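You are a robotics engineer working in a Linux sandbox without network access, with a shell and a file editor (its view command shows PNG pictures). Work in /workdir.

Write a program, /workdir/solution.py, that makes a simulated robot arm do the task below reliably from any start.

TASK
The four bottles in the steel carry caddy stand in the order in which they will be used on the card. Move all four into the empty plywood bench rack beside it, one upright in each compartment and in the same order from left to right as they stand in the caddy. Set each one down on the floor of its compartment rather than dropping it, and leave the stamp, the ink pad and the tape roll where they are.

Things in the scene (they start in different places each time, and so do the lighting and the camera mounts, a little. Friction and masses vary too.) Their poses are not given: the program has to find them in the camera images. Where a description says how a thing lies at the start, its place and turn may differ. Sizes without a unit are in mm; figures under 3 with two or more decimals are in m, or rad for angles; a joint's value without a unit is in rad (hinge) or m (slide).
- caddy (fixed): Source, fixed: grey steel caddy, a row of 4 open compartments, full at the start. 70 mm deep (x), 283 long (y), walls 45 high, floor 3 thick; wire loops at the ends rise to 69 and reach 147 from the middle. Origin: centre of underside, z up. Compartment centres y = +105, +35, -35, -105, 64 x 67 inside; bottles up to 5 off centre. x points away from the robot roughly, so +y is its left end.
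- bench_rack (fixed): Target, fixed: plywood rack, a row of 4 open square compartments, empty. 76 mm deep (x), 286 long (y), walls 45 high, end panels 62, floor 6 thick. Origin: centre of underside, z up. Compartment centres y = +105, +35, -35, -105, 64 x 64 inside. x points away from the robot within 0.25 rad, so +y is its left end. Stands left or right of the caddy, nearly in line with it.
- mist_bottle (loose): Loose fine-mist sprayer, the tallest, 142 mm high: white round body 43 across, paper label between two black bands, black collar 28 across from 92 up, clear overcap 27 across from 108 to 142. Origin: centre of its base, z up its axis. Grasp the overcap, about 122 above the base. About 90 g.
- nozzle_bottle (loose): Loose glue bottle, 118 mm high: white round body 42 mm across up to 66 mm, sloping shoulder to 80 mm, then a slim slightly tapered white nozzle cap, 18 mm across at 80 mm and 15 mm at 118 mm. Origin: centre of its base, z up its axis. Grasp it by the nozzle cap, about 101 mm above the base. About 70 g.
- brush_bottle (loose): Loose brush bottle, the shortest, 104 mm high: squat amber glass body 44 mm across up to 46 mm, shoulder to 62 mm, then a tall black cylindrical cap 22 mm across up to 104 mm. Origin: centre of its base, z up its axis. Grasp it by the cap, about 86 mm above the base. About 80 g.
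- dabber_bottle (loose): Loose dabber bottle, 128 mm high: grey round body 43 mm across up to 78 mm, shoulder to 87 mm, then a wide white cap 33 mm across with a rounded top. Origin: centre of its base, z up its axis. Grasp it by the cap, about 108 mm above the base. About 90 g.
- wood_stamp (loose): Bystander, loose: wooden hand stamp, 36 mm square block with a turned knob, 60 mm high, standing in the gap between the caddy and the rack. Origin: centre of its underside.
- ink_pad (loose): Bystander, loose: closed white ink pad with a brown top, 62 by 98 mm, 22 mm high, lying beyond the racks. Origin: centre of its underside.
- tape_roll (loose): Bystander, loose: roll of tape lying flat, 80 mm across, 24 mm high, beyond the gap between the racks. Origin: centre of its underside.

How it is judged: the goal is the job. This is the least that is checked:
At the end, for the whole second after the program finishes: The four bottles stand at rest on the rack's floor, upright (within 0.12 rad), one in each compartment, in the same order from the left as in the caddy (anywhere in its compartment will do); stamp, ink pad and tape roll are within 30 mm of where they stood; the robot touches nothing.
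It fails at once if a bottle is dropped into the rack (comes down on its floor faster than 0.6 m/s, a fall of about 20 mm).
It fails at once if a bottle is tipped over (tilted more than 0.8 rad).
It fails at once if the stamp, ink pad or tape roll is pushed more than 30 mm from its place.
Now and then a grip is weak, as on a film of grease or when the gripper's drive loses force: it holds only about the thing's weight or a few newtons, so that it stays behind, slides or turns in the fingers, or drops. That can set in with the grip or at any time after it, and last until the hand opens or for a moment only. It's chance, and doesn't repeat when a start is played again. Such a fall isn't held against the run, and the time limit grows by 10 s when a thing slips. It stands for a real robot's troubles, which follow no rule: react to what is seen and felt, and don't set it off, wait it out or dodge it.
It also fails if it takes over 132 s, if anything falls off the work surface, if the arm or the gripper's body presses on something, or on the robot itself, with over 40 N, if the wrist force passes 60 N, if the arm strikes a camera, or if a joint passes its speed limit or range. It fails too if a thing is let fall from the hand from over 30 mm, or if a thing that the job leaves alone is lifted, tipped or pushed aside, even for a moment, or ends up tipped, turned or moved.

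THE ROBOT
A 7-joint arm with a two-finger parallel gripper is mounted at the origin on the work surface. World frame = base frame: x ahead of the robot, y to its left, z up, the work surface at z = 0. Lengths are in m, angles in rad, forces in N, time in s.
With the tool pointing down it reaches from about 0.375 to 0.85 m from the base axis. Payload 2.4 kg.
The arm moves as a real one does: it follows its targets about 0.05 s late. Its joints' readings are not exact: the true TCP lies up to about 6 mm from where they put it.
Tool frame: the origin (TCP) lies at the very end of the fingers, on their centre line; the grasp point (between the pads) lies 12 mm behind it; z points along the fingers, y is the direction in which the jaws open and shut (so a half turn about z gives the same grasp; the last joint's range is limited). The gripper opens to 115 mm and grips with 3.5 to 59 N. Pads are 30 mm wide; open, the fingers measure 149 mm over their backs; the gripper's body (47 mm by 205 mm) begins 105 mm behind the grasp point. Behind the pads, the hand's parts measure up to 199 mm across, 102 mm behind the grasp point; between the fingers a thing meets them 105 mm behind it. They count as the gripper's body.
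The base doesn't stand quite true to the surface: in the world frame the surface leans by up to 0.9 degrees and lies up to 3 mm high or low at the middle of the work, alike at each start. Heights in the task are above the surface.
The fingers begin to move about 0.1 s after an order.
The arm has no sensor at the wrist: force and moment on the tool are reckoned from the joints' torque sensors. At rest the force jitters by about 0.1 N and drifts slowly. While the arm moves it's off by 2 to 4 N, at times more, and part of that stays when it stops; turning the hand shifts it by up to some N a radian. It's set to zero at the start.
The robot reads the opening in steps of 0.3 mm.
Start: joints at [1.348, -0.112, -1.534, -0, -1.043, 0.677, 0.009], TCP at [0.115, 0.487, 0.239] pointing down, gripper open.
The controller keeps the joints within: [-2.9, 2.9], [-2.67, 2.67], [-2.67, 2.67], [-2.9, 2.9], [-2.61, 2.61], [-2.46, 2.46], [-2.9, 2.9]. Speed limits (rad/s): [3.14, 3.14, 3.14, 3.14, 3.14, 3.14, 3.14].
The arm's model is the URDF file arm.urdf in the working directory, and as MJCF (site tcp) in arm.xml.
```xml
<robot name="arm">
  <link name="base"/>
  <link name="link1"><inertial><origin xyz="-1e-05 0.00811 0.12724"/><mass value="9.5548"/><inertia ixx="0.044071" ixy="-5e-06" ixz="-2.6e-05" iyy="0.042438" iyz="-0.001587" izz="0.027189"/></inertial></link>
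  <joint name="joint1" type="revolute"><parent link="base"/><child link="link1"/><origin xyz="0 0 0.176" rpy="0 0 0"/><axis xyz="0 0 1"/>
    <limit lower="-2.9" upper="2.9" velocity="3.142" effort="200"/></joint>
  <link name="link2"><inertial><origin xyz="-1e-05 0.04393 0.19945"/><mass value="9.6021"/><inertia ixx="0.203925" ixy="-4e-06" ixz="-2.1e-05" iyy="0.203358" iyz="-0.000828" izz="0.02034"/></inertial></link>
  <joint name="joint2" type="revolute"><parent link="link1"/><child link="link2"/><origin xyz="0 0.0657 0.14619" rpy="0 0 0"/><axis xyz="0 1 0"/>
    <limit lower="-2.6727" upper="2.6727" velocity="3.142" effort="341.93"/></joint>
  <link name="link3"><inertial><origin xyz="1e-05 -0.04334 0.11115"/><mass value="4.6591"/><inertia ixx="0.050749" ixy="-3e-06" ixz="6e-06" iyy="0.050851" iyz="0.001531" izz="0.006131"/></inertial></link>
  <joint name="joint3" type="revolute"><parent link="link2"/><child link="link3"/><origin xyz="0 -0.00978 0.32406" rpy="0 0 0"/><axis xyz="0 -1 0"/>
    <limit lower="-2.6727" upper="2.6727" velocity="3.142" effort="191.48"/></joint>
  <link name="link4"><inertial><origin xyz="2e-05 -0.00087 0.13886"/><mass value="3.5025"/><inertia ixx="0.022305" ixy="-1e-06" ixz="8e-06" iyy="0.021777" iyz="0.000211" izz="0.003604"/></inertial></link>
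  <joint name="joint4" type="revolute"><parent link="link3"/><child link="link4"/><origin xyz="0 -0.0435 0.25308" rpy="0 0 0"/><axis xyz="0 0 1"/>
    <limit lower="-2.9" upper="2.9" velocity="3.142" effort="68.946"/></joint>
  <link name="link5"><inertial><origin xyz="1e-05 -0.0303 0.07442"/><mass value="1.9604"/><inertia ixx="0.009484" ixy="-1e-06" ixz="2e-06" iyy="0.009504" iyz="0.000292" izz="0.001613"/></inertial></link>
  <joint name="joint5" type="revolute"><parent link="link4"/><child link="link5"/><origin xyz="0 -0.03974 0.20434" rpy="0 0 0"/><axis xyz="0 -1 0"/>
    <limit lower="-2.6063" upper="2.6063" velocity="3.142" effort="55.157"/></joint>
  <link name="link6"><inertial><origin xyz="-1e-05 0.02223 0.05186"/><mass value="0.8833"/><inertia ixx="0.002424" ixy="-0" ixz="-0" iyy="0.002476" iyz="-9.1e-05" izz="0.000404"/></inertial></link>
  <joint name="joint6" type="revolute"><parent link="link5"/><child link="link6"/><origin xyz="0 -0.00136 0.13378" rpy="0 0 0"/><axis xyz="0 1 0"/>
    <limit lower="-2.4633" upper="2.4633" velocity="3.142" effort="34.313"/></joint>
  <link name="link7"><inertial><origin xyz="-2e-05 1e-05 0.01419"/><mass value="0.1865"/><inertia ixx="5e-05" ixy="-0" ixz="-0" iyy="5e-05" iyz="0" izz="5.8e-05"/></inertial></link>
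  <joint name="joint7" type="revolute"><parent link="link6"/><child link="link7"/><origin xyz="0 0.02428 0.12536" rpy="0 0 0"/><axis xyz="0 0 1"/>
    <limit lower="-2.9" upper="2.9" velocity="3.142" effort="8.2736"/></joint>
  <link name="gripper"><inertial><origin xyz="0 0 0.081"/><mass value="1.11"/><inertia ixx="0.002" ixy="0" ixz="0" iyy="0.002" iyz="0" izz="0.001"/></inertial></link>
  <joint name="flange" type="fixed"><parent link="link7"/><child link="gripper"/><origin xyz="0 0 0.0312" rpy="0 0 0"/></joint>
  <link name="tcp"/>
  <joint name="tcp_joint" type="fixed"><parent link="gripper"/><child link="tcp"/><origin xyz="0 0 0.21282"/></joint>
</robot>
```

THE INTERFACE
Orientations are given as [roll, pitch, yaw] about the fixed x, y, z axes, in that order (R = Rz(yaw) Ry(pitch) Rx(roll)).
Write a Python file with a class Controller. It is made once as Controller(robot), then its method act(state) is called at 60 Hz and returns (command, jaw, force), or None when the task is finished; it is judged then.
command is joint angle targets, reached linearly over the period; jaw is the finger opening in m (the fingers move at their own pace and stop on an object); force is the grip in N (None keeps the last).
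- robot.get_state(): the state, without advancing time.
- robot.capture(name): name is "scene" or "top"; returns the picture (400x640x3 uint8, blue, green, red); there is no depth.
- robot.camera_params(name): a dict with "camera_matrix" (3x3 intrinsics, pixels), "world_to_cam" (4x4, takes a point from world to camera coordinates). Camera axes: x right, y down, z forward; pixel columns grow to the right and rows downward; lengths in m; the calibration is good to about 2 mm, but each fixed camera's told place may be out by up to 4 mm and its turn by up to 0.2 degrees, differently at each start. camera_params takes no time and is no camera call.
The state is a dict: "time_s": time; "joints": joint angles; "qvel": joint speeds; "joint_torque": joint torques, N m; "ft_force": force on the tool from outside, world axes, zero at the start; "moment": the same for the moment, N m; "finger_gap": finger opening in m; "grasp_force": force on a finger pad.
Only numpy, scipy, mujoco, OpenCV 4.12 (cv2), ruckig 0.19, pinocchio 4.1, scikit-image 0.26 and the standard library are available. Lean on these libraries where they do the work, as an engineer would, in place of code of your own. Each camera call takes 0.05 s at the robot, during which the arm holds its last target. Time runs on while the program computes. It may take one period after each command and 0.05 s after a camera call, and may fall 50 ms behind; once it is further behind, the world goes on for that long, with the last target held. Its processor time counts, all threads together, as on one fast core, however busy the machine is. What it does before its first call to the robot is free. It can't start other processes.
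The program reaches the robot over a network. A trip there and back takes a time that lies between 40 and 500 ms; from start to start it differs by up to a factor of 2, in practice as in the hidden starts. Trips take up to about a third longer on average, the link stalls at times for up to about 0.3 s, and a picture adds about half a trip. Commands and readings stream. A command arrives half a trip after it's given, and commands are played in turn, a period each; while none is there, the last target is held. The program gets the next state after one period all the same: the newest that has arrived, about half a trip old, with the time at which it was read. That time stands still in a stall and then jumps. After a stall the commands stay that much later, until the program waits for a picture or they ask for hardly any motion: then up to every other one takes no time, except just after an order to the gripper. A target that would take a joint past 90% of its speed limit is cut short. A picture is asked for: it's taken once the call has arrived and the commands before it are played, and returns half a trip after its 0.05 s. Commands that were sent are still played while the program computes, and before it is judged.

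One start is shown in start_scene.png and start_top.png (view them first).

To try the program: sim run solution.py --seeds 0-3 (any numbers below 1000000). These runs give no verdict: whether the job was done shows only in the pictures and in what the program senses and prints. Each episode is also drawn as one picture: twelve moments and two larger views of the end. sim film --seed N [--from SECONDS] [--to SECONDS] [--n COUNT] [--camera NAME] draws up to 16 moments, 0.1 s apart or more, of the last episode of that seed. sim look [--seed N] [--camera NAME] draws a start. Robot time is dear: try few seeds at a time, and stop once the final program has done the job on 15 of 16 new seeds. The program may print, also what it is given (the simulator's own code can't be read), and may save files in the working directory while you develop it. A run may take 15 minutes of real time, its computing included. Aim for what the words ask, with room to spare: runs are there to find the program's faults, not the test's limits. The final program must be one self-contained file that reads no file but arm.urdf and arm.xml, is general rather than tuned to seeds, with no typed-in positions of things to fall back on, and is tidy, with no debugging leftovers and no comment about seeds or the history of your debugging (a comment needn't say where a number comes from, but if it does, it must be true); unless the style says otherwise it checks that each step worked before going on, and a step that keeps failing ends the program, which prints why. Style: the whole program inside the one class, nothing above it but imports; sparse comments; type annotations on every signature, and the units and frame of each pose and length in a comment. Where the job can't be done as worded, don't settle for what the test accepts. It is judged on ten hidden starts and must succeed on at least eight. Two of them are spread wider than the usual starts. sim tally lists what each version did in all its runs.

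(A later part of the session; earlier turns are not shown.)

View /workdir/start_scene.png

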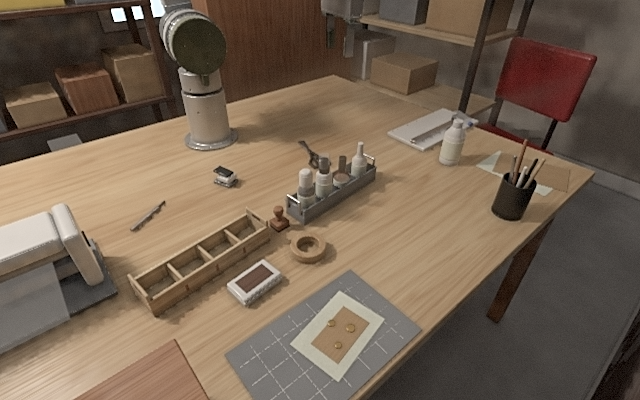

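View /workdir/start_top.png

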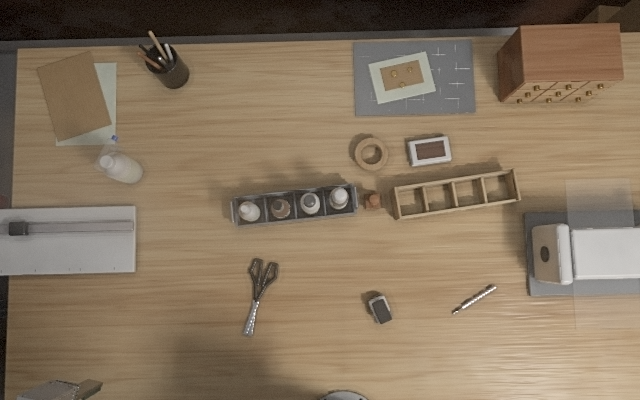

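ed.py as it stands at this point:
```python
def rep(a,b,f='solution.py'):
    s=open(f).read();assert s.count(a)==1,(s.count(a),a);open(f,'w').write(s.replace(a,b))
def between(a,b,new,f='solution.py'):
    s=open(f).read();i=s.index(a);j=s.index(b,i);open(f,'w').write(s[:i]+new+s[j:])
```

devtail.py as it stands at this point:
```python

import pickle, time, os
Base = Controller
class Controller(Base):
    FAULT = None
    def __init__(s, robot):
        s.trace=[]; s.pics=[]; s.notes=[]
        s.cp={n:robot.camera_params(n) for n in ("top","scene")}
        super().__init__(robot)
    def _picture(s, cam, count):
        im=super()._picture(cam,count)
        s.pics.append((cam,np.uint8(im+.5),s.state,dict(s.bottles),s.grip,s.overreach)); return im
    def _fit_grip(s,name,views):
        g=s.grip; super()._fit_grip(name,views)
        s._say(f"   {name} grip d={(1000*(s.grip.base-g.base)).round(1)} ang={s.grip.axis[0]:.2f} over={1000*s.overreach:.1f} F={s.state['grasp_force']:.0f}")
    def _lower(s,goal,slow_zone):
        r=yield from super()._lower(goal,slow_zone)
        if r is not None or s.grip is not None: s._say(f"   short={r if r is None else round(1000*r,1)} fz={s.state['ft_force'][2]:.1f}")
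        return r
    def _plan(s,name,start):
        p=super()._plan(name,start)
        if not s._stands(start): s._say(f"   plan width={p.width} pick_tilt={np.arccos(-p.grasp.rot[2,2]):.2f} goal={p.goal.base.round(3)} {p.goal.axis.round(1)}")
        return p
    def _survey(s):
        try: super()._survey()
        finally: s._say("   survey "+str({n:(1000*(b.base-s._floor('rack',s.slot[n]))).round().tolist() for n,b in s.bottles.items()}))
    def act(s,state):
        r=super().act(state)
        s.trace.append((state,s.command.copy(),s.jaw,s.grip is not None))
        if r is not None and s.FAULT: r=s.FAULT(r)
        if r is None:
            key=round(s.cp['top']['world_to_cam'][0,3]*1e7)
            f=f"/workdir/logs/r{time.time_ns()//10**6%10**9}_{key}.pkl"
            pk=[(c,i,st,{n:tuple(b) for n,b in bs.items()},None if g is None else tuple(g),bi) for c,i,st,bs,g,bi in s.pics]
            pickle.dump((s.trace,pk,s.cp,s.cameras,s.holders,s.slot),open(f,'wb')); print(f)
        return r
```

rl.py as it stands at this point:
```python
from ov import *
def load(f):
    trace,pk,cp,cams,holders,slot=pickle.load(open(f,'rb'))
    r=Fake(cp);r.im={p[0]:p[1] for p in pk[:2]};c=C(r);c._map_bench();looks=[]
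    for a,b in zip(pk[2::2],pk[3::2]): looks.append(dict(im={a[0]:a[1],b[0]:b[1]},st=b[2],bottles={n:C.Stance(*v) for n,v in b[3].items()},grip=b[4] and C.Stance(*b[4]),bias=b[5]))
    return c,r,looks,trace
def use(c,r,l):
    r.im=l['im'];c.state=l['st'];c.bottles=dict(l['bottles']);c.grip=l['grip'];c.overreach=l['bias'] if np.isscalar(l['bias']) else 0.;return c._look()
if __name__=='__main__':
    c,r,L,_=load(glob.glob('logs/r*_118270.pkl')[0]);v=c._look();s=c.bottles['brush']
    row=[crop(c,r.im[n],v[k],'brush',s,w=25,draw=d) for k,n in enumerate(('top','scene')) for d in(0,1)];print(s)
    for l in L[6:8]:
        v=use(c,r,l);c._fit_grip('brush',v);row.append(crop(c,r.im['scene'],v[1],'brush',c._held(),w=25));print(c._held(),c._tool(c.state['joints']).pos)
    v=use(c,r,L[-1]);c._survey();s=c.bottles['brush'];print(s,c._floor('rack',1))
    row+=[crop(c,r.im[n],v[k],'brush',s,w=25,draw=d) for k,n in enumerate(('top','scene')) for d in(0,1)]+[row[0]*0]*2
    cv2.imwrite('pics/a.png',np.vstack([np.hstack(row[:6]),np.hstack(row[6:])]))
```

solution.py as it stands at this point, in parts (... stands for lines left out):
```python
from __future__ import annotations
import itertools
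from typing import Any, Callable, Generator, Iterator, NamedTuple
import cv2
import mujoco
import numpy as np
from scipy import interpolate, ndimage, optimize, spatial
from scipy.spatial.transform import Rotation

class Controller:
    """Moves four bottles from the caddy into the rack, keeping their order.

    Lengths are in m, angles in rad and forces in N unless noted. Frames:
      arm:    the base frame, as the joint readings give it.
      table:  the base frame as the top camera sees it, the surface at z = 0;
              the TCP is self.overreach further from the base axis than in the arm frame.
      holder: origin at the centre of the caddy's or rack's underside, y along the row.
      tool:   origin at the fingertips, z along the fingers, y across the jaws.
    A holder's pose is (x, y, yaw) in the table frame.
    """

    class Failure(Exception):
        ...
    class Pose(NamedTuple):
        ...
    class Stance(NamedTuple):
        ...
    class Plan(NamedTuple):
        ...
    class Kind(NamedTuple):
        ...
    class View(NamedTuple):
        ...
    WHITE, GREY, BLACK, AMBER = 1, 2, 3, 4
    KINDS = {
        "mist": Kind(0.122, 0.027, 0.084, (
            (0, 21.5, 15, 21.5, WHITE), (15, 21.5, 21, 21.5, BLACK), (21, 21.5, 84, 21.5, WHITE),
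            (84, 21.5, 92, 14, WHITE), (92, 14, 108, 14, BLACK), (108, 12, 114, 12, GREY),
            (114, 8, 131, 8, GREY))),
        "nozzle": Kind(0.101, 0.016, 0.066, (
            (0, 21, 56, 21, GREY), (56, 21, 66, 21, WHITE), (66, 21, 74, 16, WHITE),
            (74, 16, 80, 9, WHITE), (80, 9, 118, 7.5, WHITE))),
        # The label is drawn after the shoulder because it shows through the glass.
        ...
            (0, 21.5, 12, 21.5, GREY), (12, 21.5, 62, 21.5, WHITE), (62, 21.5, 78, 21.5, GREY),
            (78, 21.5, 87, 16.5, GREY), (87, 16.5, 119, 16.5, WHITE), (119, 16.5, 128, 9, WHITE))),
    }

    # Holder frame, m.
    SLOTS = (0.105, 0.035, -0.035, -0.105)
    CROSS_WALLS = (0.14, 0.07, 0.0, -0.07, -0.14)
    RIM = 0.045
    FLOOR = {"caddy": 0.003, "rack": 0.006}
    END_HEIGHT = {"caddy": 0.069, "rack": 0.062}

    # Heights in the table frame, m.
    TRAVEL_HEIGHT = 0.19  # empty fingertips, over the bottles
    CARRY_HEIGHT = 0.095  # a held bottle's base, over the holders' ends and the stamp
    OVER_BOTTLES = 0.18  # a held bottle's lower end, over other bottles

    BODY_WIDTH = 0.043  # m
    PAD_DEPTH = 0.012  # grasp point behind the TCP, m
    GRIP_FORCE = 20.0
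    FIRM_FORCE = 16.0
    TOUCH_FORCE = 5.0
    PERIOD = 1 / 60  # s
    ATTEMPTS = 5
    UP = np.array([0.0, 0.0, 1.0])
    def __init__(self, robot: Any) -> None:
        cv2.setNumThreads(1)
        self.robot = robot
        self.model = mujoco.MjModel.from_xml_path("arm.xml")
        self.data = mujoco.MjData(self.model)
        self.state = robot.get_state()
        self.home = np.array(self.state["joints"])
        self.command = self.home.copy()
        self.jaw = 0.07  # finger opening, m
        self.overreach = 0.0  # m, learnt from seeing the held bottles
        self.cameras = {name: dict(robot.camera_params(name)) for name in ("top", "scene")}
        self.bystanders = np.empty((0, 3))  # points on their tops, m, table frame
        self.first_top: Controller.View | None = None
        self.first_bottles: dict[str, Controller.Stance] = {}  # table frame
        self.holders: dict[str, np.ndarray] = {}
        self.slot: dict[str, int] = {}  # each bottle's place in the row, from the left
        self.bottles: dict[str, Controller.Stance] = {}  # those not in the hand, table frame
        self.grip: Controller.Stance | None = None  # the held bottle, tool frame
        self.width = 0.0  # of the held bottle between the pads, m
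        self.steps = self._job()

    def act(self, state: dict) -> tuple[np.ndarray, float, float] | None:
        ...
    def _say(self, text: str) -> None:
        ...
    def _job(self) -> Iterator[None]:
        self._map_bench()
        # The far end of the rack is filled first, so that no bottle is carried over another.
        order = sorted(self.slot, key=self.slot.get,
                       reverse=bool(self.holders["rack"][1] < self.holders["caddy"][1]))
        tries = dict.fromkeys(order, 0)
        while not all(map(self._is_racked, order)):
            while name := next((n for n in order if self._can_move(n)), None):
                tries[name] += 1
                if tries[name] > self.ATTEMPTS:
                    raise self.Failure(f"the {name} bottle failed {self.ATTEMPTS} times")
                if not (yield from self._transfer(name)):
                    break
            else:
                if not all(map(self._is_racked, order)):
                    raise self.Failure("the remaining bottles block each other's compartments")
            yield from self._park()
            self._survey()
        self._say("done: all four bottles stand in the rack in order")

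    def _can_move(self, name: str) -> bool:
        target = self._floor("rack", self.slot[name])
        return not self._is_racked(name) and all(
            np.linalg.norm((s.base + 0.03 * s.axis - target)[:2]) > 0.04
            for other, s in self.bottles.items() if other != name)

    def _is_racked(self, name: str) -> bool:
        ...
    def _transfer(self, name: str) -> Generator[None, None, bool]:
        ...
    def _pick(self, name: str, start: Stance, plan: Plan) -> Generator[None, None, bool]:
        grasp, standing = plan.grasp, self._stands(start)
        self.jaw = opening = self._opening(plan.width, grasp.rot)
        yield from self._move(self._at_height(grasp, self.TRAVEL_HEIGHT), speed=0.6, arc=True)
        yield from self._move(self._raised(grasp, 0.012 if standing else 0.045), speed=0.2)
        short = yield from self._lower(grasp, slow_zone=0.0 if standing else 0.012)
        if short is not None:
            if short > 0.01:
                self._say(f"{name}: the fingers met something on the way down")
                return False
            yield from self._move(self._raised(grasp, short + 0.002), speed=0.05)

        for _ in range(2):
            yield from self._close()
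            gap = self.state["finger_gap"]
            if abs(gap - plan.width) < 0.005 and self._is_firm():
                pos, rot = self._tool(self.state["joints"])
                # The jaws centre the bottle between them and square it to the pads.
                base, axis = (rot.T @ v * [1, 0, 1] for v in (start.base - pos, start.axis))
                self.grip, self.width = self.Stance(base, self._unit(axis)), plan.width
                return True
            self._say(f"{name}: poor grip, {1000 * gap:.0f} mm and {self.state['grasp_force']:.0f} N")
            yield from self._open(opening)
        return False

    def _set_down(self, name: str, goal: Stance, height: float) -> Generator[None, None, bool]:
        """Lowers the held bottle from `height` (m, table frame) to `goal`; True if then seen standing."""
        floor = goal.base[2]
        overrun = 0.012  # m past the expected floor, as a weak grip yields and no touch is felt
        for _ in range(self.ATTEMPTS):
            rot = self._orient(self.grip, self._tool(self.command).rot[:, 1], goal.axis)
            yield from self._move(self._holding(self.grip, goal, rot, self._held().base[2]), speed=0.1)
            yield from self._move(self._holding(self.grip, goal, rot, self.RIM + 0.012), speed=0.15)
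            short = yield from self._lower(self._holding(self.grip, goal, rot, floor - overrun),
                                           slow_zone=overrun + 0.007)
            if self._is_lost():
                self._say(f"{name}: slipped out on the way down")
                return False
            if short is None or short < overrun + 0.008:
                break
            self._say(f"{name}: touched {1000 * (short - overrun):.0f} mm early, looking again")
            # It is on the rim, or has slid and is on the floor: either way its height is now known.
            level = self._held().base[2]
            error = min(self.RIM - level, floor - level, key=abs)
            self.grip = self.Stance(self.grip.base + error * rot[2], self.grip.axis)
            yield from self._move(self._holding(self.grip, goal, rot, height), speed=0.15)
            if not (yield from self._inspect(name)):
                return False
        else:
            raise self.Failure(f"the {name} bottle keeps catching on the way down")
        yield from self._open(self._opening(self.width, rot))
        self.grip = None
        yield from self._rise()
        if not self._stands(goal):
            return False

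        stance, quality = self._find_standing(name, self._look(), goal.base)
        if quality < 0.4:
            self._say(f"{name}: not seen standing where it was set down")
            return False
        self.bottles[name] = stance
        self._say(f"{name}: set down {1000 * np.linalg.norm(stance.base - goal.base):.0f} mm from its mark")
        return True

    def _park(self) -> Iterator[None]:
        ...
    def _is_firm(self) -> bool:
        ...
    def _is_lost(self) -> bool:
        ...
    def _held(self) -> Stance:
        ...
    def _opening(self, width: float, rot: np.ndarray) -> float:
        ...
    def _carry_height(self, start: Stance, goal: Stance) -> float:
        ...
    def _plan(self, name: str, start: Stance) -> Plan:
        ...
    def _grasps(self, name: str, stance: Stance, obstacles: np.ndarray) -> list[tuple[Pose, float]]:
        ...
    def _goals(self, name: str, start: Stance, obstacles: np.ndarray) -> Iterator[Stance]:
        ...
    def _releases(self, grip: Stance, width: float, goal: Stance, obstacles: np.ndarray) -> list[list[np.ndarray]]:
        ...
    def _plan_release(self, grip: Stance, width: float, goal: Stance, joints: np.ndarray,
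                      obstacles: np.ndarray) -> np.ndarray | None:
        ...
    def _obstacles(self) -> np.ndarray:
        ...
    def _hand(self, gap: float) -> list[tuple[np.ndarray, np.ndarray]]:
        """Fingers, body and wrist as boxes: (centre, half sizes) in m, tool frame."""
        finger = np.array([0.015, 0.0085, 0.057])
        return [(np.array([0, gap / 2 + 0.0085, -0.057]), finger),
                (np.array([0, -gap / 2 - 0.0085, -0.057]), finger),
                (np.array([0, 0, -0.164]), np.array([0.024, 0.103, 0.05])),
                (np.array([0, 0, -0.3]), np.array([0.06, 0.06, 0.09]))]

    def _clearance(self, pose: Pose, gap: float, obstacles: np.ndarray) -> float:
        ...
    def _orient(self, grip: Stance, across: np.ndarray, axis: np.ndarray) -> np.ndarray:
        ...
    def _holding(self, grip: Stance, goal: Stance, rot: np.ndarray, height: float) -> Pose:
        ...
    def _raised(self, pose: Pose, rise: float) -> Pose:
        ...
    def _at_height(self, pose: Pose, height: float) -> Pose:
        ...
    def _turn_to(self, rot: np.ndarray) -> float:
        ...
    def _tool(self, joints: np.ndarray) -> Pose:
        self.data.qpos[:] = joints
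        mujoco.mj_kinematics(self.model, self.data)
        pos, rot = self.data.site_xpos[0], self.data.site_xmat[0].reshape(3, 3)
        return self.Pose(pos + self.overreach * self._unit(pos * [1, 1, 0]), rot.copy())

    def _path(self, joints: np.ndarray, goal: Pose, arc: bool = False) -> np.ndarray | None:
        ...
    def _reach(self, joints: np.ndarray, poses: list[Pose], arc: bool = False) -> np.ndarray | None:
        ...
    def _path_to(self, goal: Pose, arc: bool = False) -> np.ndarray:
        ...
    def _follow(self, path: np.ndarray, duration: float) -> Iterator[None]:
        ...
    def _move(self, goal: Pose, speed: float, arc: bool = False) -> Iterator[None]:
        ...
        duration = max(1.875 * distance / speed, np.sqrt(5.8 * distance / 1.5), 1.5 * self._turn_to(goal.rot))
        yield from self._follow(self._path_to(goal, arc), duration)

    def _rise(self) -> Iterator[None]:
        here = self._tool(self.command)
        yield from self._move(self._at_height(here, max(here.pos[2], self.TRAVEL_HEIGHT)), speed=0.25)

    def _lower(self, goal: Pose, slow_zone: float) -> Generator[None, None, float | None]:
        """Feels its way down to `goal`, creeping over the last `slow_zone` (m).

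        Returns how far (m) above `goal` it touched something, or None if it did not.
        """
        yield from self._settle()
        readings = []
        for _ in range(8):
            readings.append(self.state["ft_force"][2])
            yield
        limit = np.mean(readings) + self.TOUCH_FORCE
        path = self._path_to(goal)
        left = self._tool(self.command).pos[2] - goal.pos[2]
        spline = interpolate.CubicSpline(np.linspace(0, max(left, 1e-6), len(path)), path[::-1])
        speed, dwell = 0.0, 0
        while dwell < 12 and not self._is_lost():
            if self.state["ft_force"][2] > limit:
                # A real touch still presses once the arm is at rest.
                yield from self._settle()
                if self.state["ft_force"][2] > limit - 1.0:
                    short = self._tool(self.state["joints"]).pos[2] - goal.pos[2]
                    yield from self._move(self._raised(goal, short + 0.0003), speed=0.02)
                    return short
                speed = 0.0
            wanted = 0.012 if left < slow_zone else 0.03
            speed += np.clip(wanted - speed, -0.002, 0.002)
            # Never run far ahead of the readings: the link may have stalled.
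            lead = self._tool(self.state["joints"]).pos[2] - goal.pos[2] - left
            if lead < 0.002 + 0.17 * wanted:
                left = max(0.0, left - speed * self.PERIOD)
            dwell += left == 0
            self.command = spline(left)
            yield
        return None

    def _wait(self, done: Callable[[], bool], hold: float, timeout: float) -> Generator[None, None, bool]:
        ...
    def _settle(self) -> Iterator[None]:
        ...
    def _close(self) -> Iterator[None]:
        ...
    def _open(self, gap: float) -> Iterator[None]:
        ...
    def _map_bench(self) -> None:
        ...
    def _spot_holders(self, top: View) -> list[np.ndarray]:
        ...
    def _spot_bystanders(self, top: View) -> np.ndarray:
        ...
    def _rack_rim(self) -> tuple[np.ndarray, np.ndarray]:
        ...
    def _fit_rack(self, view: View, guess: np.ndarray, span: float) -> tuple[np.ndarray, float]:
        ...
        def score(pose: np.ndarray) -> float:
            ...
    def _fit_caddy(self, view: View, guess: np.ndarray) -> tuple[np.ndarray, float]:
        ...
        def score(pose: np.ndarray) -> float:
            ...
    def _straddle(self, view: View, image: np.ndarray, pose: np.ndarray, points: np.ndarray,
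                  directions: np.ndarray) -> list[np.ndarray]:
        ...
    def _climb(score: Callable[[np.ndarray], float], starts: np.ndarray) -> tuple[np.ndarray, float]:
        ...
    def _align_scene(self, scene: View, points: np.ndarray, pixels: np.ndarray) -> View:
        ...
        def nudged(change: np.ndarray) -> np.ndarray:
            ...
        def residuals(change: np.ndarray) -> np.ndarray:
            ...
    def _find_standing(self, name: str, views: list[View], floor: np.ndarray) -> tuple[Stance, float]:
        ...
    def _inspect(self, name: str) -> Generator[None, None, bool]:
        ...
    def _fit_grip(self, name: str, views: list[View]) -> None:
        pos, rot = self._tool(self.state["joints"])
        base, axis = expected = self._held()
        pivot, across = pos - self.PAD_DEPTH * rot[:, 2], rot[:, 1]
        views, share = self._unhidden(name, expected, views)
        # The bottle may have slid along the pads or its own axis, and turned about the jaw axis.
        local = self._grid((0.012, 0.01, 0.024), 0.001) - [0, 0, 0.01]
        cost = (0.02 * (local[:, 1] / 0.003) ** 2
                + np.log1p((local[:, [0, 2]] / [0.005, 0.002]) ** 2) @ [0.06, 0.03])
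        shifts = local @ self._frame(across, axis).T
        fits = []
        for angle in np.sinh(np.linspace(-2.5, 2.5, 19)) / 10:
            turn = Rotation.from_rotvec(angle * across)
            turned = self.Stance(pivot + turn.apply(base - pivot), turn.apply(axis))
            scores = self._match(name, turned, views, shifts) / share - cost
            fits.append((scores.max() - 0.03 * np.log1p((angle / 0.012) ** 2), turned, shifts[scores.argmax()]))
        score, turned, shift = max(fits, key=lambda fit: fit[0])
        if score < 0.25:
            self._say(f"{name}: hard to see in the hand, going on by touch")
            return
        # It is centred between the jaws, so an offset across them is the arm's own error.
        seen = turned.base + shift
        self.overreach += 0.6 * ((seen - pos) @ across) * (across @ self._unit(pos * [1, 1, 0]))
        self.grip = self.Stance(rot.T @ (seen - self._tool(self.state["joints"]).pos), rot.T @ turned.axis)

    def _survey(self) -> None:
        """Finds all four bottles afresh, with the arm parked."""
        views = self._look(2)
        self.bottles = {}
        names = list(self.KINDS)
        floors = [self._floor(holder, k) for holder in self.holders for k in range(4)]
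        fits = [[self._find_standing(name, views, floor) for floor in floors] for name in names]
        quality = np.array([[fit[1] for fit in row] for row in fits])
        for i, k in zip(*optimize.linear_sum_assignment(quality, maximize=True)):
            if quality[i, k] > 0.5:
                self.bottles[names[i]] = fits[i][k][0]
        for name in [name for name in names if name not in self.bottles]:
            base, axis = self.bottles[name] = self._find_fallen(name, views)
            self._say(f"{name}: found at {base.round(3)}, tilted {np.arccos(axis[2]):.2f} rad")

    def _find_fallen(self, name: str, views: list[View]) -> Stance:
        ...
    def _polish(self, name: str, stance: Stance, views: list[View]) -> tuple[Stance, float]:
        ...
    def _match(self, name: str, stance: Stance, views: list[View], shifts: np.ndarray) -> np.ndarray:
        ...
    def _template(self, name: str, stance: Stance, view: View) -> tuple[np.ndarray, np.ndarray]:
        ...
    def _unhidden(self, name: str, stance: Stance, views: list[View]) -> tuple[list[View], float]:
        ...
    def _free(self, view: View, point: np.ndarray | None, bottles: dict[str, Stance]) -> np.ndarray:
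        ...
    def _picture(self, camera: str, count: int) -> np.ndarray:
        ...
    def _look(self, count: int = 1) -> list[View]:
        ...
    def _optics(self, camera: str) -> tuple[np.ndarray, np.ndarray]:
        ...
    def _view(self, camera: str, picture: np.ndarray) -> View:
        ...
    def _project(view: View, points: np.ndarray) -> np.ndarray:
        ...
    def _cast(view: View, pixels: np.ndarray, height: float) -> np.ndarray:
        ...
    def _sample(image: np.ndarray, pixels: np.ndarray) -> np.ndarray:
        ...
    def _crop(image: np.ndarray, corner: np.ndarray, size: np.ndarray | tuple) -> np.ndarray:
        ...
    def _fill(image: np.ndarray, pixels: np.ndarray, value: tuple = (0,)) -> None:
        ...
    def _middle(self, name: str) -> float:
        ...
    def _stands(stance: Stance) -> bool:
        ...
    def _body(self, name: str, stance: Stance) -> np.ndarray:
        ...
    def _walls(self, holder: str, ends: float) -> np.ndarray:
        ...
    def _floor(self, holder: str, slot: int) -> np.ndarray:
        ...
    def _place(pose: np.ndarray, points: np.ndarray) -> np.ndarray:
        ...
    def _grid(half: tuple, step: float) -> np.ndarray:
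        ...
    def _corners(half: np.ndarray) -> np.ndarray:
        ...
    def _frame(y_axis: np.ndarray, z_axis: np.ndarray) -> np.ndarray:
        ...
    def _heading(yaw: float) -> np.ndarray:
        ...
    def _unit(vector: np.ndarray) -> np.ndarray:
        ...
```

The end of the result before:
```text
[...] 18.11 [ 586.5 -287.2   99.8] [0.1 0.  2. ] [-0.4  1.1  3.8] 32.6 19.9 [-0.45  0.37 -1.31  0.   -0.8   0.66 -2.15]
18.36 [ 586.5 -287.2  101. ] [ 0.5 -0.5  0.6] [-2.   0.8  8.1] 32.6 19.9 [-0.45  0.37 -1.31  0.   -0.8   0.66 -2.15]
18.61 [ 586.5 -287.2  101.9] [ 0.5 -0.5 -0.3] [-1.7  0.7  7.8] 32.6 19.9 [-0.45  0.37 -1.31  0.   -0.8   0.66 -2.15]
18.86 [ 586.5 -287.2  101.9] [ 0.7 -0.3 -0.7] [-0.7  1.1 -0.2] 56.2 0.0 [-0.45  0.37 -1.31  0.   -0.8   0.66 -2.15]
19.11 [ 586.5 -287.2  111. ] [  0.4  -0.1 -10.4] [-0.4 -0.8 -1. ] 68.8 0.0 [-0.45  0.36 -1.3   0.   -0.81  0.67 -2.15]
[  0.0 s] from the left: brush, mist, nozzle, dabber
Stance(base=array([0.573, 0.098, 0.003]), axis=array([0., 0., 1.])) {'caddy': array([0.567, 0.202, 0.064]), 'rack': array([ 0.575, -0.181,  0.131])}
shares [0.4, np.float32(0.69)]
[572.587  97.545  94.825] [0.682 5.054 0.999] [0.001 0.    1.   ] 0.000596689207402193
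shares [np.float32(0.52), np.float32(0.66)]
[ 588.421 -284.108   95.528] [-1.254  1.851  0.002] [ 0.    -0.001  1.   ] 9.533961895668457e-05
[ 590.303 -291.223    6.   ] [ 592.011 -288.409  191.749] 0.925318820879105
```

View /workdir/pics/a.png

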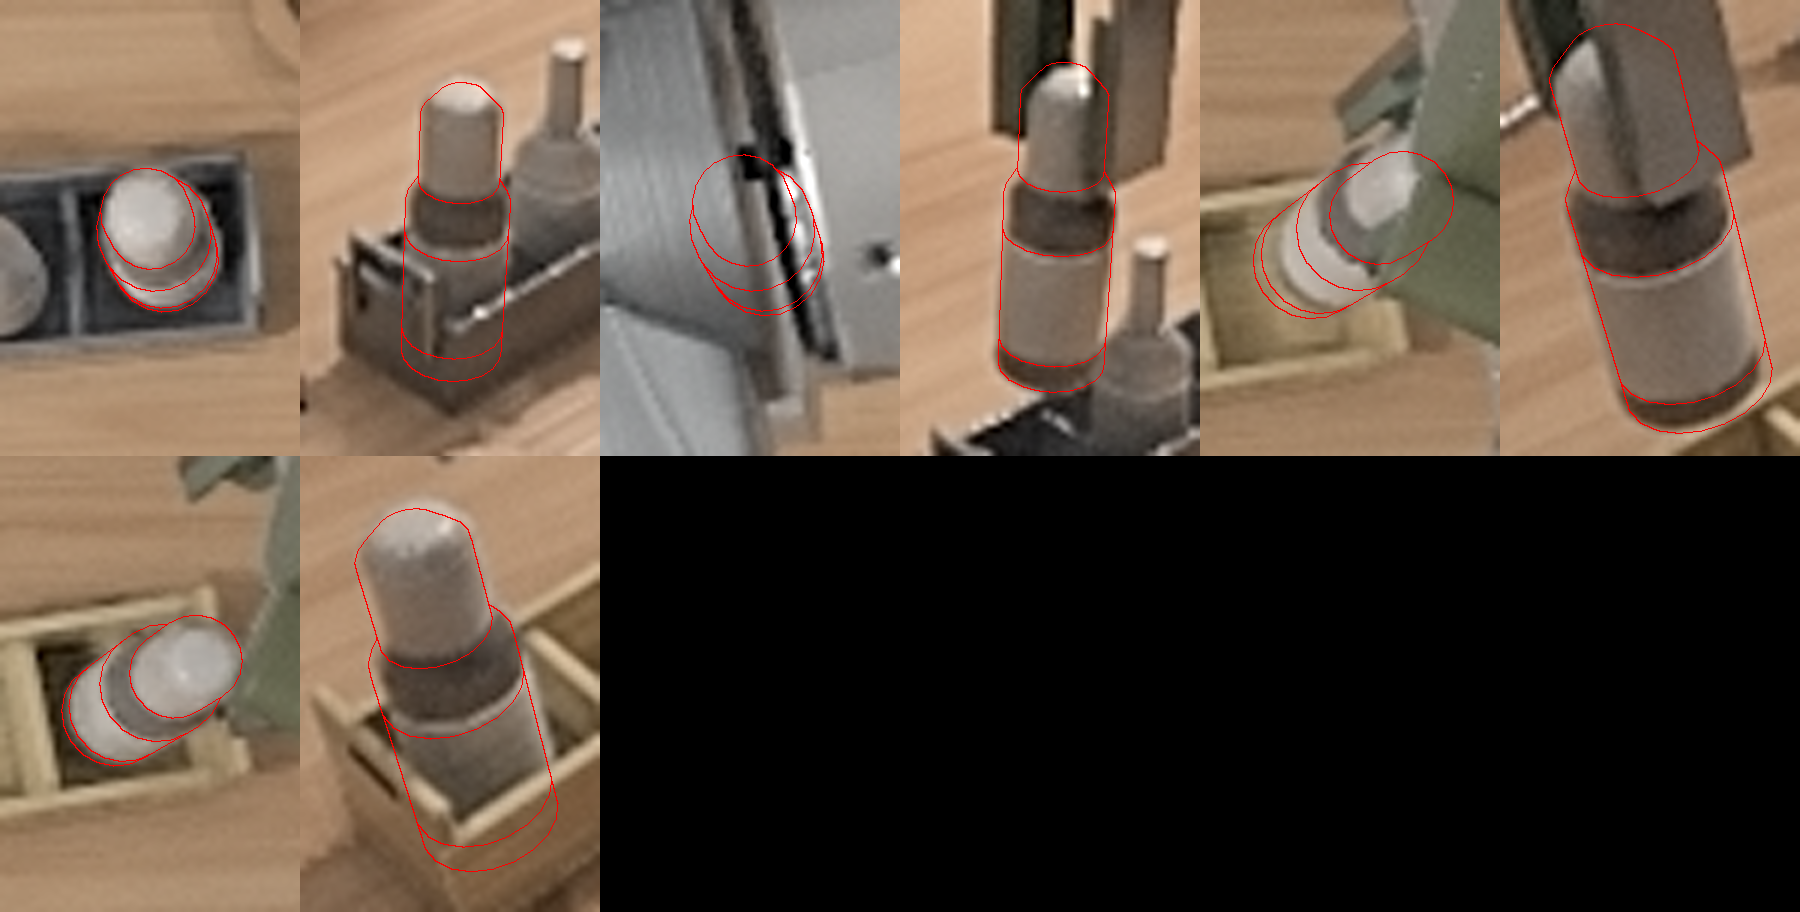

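```bash
cd /workdir; python - <<'E'
from ed import *
rep('''              the TCP is self.overreach further from the base axis than in the arm frame.''','''              it differs from the arm frame by self.overreach and self.sideways.''')
rep('''        self.overreach = 0.0  # m, learnt from seeing the held bottles
''','''        self.overreach = 0.0  # m away from the base axis, table frame less arm frame
        self.sideways = 0.0  # m along y, likewise
''')
rep("pos + self.overreach * self._unit(pos * [1, 1, 0]), rot.copy())","pos + self.overreach * self._unit(pos * [1, 1, 0]) + [0, self.sideways, 0], rot.copy())")
between("        # It is centred between the jaws, so","    def _survey",'''        self.grip = self.Stance(rot.T @ (turned.base + shift - pos), rot.T @ turned.axis)

''')
rep("(local[:, 1] / 0.003) ** 2","(local[:, 1] / 0.0025) ** 2")
rep('''        tries = dict.fromkeys(order, 0)
''','''        yield from self._calibrate(self._floor("rack", self.slot[order[-1]]))
        tries = dict.fromkeys(order, 0)
''')
rep('''    def _can_move''','''    def _calibrate(self, floor: np.ndarray) -> Iterator[None]:
        """Ties the arm to the cameras by feeling two walls of the compartment round `floor` (m, table frame).

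        Jaws that close well off a bottle's centre would wedge it askew.
        """
        yaw = self.holders["rack"][2]
        across, along = self._heading(yaw), self._heading(yaw + np.pi / 2)
        rot = min((self._frame(side * across, -self.UP) for side in (1, -1)), key=self._turn_to)
        inside = self.Pose(np.r_[floor[:2], self.RIM - 0.015], rot)
        self.jaw = 0.0
        yield from self._move(self._at_height(inside, self.TRAVEL_HEIGHT + 0.02), speed=0.6, arc=True)
        yield from self._move(self._at_height(inside, self.END_HEIGHT["rack"] + 0.008), speed=0.25)
        if (yield from self._feel(inside, slow_zone=0.0)) is not None:
            raise self.Failure("the fingers do not go into the rack where it was seen")

        error, overrun = np.zeros(3), 0.016  # m
        for direction, finger in ((across, self.FINGER[1]), (-across, self.FINGER[1]), (along, self.FINGER[0] / 2), (-along, self.FINGER[0] / 2)):
            wall = self.Pose(inside.pos + (self.COMPARTMENT / 2 - finger + overrun) * direction, rot)
            short = yield from self._feel(wall, slow_zone=np.inf)
            if short is None:
                raise self.Failure("the rack's wall was not felt where it was seen")
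            print("PROBE", round(1000*(short-overrun),1), self.state["finger_gap"], self.state["ft_force"].round(1))
            error += (short - overrun) * direction / 2
            yield from self._move(inside, speed=0.06)
        yield from self._rise()
        outward = self._unit(floor * [1, 1, 0])
        self.overreach = error[0] / outward[0]
        self.sideways = error[1] - self.overreach * outward[1]
        self._say(f"the arm is off the cameras by {(1000 * error[:2]).round(1)} mm")

    def _can_move''')
rep('''    RIM = 0.045
''','''    COMPARTMENT = 0.064  # inside width in the rack
    RIM = 0.045
''')
rep('''    PAD_DEPTH = 0.012''','''    FINGER = np.array([0.03, 0.017, 0.114])  # m, tool frame
    PAD_DEPTH = 0.012''')
between("        finger = np.array([0.015","                (np.array([0, 0, -0.164])",'''        half = self.FINGER / 2
        return [(np.array([0, gap / 2 + half[1], -half[2]]), half),
                (np.array([0, -gap / 2 - half[1], -half[2]]), half),
''')
between("    def _lower(","    def _wait",'''    def _feel(self, goal: Pose, slow_zone: float) -> Generator[None, None, float | None]:
        """Feels its way straight to `goal`, creeping over the last `slow_zone` (m).

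        Returns how far (m) short of `goal` it touched something, or None if it did not.
        """
        yield from self._settle()
        way = self._tool(self.command).pos - goal.pos
        left, back = np.linalg.norm(way), self._unit(way)
        readings = []
        for _ in range(8):
            readings.append(self.state["ft_force"] @ back)
            yield
        limit = np.mean(readings) + self.TOUCH_FORCE
        path = self._path_to(goal)
        spline = interpolate.CubicSpline(np.linspace(0, left, len(path)), path[::-1])

        def short() -> float:
            return (self._tool(self.state["joints"]).pos - goal.pos) @ back

        speed, dwell = 0.0, 0
        while dwell < 12 and not self._is_lost():
            if self.state["ft_force"] @ back > limit:
                # A real touch still presses once the arm is at rest.
                yield from self._settle()
                if self.state["ft_force"] @ back > limit - 1.0:
                    touch = short()
                    yield from self._move(goal._replace(pos=goal.pos + (touch + 0.0003) * back), speed=0.02)
                    return touch
                speed = 0.0
            wanted = 0.012 if left < slow_zone else 0.025
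            speed += np.clip(wanted - speed, -0.002, 0.002)
            # Never run far ahead of the readings: the link may have stalled.
            if short() - left < 0.002 + 0.17 * wanted:
                left = max(0.0, left - speed * self.PERIOD)
            dwell += left == 0
            self.command = spline(left)
            yield
        return None

''')
s=open('solution.py').read().replace("self._lower(self._holding(self.grip, goal, rot, floor - overrun),\n ","self._feel(self._holding(self.grip, goal, rot, floor - overrun),\n").replace('self._lower(','self._feel(');open('solution.py','w').write(s)
s=open('devtail.py').read().replace('_lower','_feel').replace("s.overreach)); return","np.array([s.overreach,s.sideways]))); return").replace("over={1000*s.overreach:.1f}","gap={1000*s.state['finger_gap']:.1f}");open('devtail.py','w').write(s)
rep("c.overreach=l['bias'] if np.isscalar(l['bias']) else 0.","c.overreach,c.sideways=l['bias'] if np.size(l['bias'])==2 else (0.,0.)",'rl.py')
E
cat solution.py devtail.py > dev.py; time sim run dev.py --seeds 9,2,8,11
```

```text
seed 9: ran (82.48 s, 1.81 s of it while the program computed)
  peaks (forces smoothed over 0.04 s; joint_speed as a share of its limit): {'wrist_N': 14.88, 'joint_speed': 0.51}
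  printed:
    [  0.0 s] from the left: brush, mist, nozzle, dabber
    [  8.7 s]    short=24.7 fz=-1.0
    PROBE 8.7 0.000548 [-3.6 -2.1 -1. ]
    [ 12.6 s]    short=5.3 fz=-6.1
    PROBE -10.7 0.000548 [ 6.   1.5 -6.1]
    [ 15.8 s]    short=18.4 fz=-2.6
    PROBE 2.4 0.000548 [ 1.2 -6.9 -2.6]
    [ 19.1 s]    short=13.8 fz=-0.0
    PROBE -2.2 0.000548 [-0.6  8.7 -0. ]
    [ 20.9 s] the arm is off the cameras by [9.3 3.5] mm
    [ 25.8 s]    dabber grip d=[-1. -0. -3.] ang=0.00 gap=32.6 F=20
    [ 28.0 s]    dabber grip d=[-3. -1. -6.] ang=0.00 gap=32.6 F=20
    [ 32.0 s]    short=16.4 fz=2.6
    [ 33.2 s] dabber: set down 2 mm from its mark
    [ 39.0 s]    nozzle grip d=[-2. -1. -0.] ang=0.00 gap=15.6 F=20
    [ 41.2 s]    nozzle grip d=[-3.  0. -1.] ang=0.00 gap=15.6 F=20
    [ 45.8 s]    short=11.3 fz=6.5
    [ 47.1 s] nozzle: set down 7 mm from its mark
    [ 52.8 s]    mist grip d=[-2.  1. -1.] ang=-0.00 gap=26.6 F=20
    [ 55.0 s]    mist grip d=[-2.  0. -5.] ang=-0.00 gap=26.6 F=20
    [ 59.6 s]    short=15.3 fz=11.4
    [ 60.6 s] mist: set down 4 mm from its mark
    [ 66.3 s] brush: poor grip, 22 mm and 3 N
    [ 68.8 s]    brush grip d=[ 1. -2. -0.] ang=-0.00 gap=21.4 F=20
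    [ 71.2 s]    brush grip d=[-3. -1.  0.] ang=-0.00 gap=21.4 F=20
    [ 75.5 s]    short=10.3 fz=7.3
    [ 76.9 s] brush: set down 0 mm from its mark
    [ 79.9 s]    survey {'mist': [-0.0, -2.0, 0.0], 'nozzle': [-0.0, 1.0, 0.0], 'brush': [1.0, -2.0, 0.0], 'dabber': [-1.0, -1.0, 0.0]}
    [ 79.9 s] done: all four bottles stand in the rack in order
    /workdir/logs/r223761994_404799.pkl
seed 2: ran (81.26 s, 1.77 s of it while the program computed)
  peaks (forces smoothed over 0.04 s; joint_speed as a share of its limit): {'wrist_N': 13.3, 'joint_speed': 0.5}
  printed:
    [  0.0 s] from the left: dabber, brush, mist, nozzle
    [  8.8 s]    short=24.4 fz=0.8
    PROBE 8.4 0.000548 [-4.   0.1  0.8]
    [ 12.7 s]    short=5.5 fz=-1.4
    PROBE -10.5 0.000548 [ 4.9 -3.  -1.4]
    [ 15.5 s]    short=20.5 fz=-1.4
    PROBE 4.5 0.000548 [-1.8 -8.6 -1.4]
    [ 19.0 s]    short=11.7 fz=1.4
    PROBE -4.3 0.000548 [ 1.4 10.7  1.4]
    [ 20.9 s] the arm is off the cameras by [10.   2.8] mm
    [ 25.7 s]    nozzle grip d=[-1.  0.  1.] ang=0.00 gap=15.6 F=20
    [ 28.0 s]    nozzle grip d=[-7. -0. -0.] ang=0.00 gap=15.6 F=20
    [ 33.1 s]    short=9.9 fz=11.9
    [ 34.4 s] nozzle: set down 1 mm from its mark
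    [ 40.1 s]    mist grip d=[-1.  1. -0.] ang=0.00 gap=26.6 F=20
    [ 42.2 s]    mist grip d=[-4.  1. -0.] ang=0.00 gap=26.6 F=20
    [ 47.3 s]    short=10.0 fz=13.5
    [ 48.3 s] mist: set down 1 mm from its mark
    [ 54.1 s]    brush grip d=[ 1. -1.  1.] ang=0.00 gap=21.4 F=20
    [ 56.4 s]    brush grip d=[-3. -0. -1.] ang=0.00 gap=21.4 F=20
    [ 61.1 s]    short=11.0 fz=11.2
    [ 62.4 s] brush: set down 3 mm from its mark
    [ 68.1 s]    dabber grip d=[-2. -0. -1.] ang=-0.00 gap=32.3 F=20
    [ 70.5 s]    dabber grip d=[-3.  0. -3.] ang=-0.00 gap=32.3 F=20
    [ 74.9 s]    short=13.1 fz=8.0
    [ 76.0 s] dabber: set down 3 mm from its mark
    [ 78.8 s]    survey {'mist': [1.0, -1.0, 0.0], 'nozzle': [0.0, -2.0, 0.0], 'brush': [1.0, -1.0, 0.0], 'dabber': [-1.0, 1.0, 0.0]}
    [ 78.8 s] done: all four bottles stand in the rack in order
    /workdir/logs/r223765423_118270.pkl
seed 8: ran (79.44 s, 1.97 s of it while the program computed)
  peaks (forces smoothed over 0.04 s; joint_speed as a share of its limit): {'wrist_N': 16.41, 'joint_speed': 0.51}
  printed:
    [  0.0 s] from the left: nozzle, dabber, mist, brush
    [  8.7 s]    short=19.7 fz=1.2
    PROBE 3.7 0.000548 [-3.4 -0.6  1.2]
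    [ 12.4 s]    short=10.3 fz=-1.3
    PROBE -5.7 0.000548 [ 6.1 -0.8 -1.3]
    [ 15.9 s]    short=13.5 fz=-0.5
    PROBE -2.5 0.000548 [ 2.9 -7.8 -0.5]
    [ 19.1 s]    short=18.6 fz=-0.1
    PROBE 2.6 0.000548 [ 1.8  6.8 -0.1]
    [ 20.8 s] the arm is off the cameras by [ 4.8 -2.4] mm
    [ 25.6 s]    nozzle grip d=[ 0. -0.  0.] ang=-0.00 gap=15.3 F=20
    [ 27.9 s]    nozzle grip d=[-2. -2.  1.] ang=-0.00 gap=15.3 F=20
    [ 32.0 s]    short=12.6 fz=6.2
    [ 33.2 s] nozzle: set down 2 mm from its mark
    [ 38.8 s]    dabber grip d=[-1. -0. -2.] ang=0.00 gap=32.3 F=20
    [ 41.2 s]    dabber grip d=[-4. -0. -1.] ang=0.00 gap=32.3 F=20
    [ 45.7 s]    short=14.6 fz=7.2
    [ 46.8 s] dabber: set down 6 mm from its mark
    [ 52.8 s]    mist grip d=[-1. -0. -2.] ang=-0.00 gap=26.6 F=20
    [ 55.3 s]    mist grip d=[-3. -1. -1.] ang=-0.00 gap=26.6 F=20
    [ 59.4 s]    short=14.6 fz=9.6
    [ 60.4 s] mist: set down 1 mm from its mark
    [ 66.3 s]    brush grip d=[-0. -1.  1.] ang=0.00 gap=21.4 F=20
    [ 68.5 s]    brush grip d=[-0. -1.  1.] ang=0.00 gap=21.4 F=20
    [ 72.8 s]    short=12.7 fz=6.3
    [ 74.1 s] brush: set down 1 mm from its mark
    [ 76.9 s]    survey {'mist': [1.0, -3.0, 0.0], 'nozzle': [0.0, -3.0, 0.0], 'brush': [1.0, -1.0, 0.0], 'dabber': [1.0, -3.0, 0.0]}
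    [ 76.9 s] done: all four bottles stand in the rack in order
    /workdir/logs/r223756048_945.pkl
seed 11: ran (78.8 s, 1.83 s of it while the program computed)
  peaks (forces smoothed over 0.04 s; joint_speed as a share of its limit): {'wrist_N': 16.98, 'joint_speed': 0.51}
  printed:
    [  0.0 s] from the left: dabber, mist, brush, nozzle
    [  9.2 s]    short=13.5 fz=3.5
    PROBE -2.5 0.000548 [-6.5  3.   3.5]
    [ 12.0 s]    short=16.5 fz=-3.4
    PROBE 0.5 0.000548 [ 6.6 -4.6 -3.4]
    [ 15.0 s]    short=15.6 fz=4.8
    PROBE -0.4 0.000548 [-0.2 -9.8  4.8]
    [ 18.5 s]    short=16.4 fz=-3.9
    PROBE 0.4 0.000548 [ 2.5  8.3 -3.9]
    [ 20.2 s] the arm is off the cameras by [-1.5 -0.1] mm
    [ 25.0 s]    dabber grip d=[-1.  1. -1.] ang=-0.00 gap=32.6 F=20
    [ 27.2 s]    dabber grip d=[-3.  1. -3.] ang=-0.00 gap=32.6 F=20
    [ 31.5 s]    short=16.7 fz=4.7
    [ 32.6 s] dabber: set down 3 mm from its mark
    [ 38.6 s]    mist grip d=[-1. -0. -0.] ang=0.00 gap=26.6 F=20
    [ 40.9 s]    mist grip d=[-5. -0. -1.] ang=0.00 gap=26.6 F=20
    [ 45.5 s]    short=14.6 fz=14.8
    [ 46.5 s] mist: set down 2 mm from its mark
    [ 52.3 s]    brush grip d=[-1. -1.  3.] ang=-0.00 gap=21.4 F=20
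    [ 54.7 s]    brush grip d=[-6. -2.  0.] ang=-0.00 gap=21.4 F=20
    [ 59.2 s]    short=13.6 fz=10.2
    [ 60.5 s] brush: set down 1 mm from its mark
    [ 66.2 s]    nozzle grip d=[-1. -1.  0.] ang=-0.00 gap=15.6 F=20
    [ 68.5 s]    nozzle grip d=[-5. -2.  1.] ang=-0.00 gap=15.6 F=20
    [ 72.9 s]    short=12.3 fz=10.2
    [ 74.1 s] nozzle: set down 4 mm from its mark
    [ 76.2 s]    survey {'mist': [-1.0, 2.0, 0.0], 'nozzle': [-1.0, 2.0, 0.0], 'brush': [1.0, 0.0, 0.0], 'dabber': [0.0, 3.0, 0.0]}
    [ 76.2 s] done: all four bottles stand in the rack in order
    /workdir/logs/r223761041_446818.pkl
seed 2 drawn, picture: /workdir/pics/film_35_2.png
seed 8 drawn, picture: /workdir/pics/film_35_8.png
seed 9 drawn, picture: /workdir/pics/film_35_9.png
seed 11 drawn, picture: /workdir/pics/film_35_11.png
4 run

real	2m21.656s
user	0m0.048s
sys	0m0.008s
```

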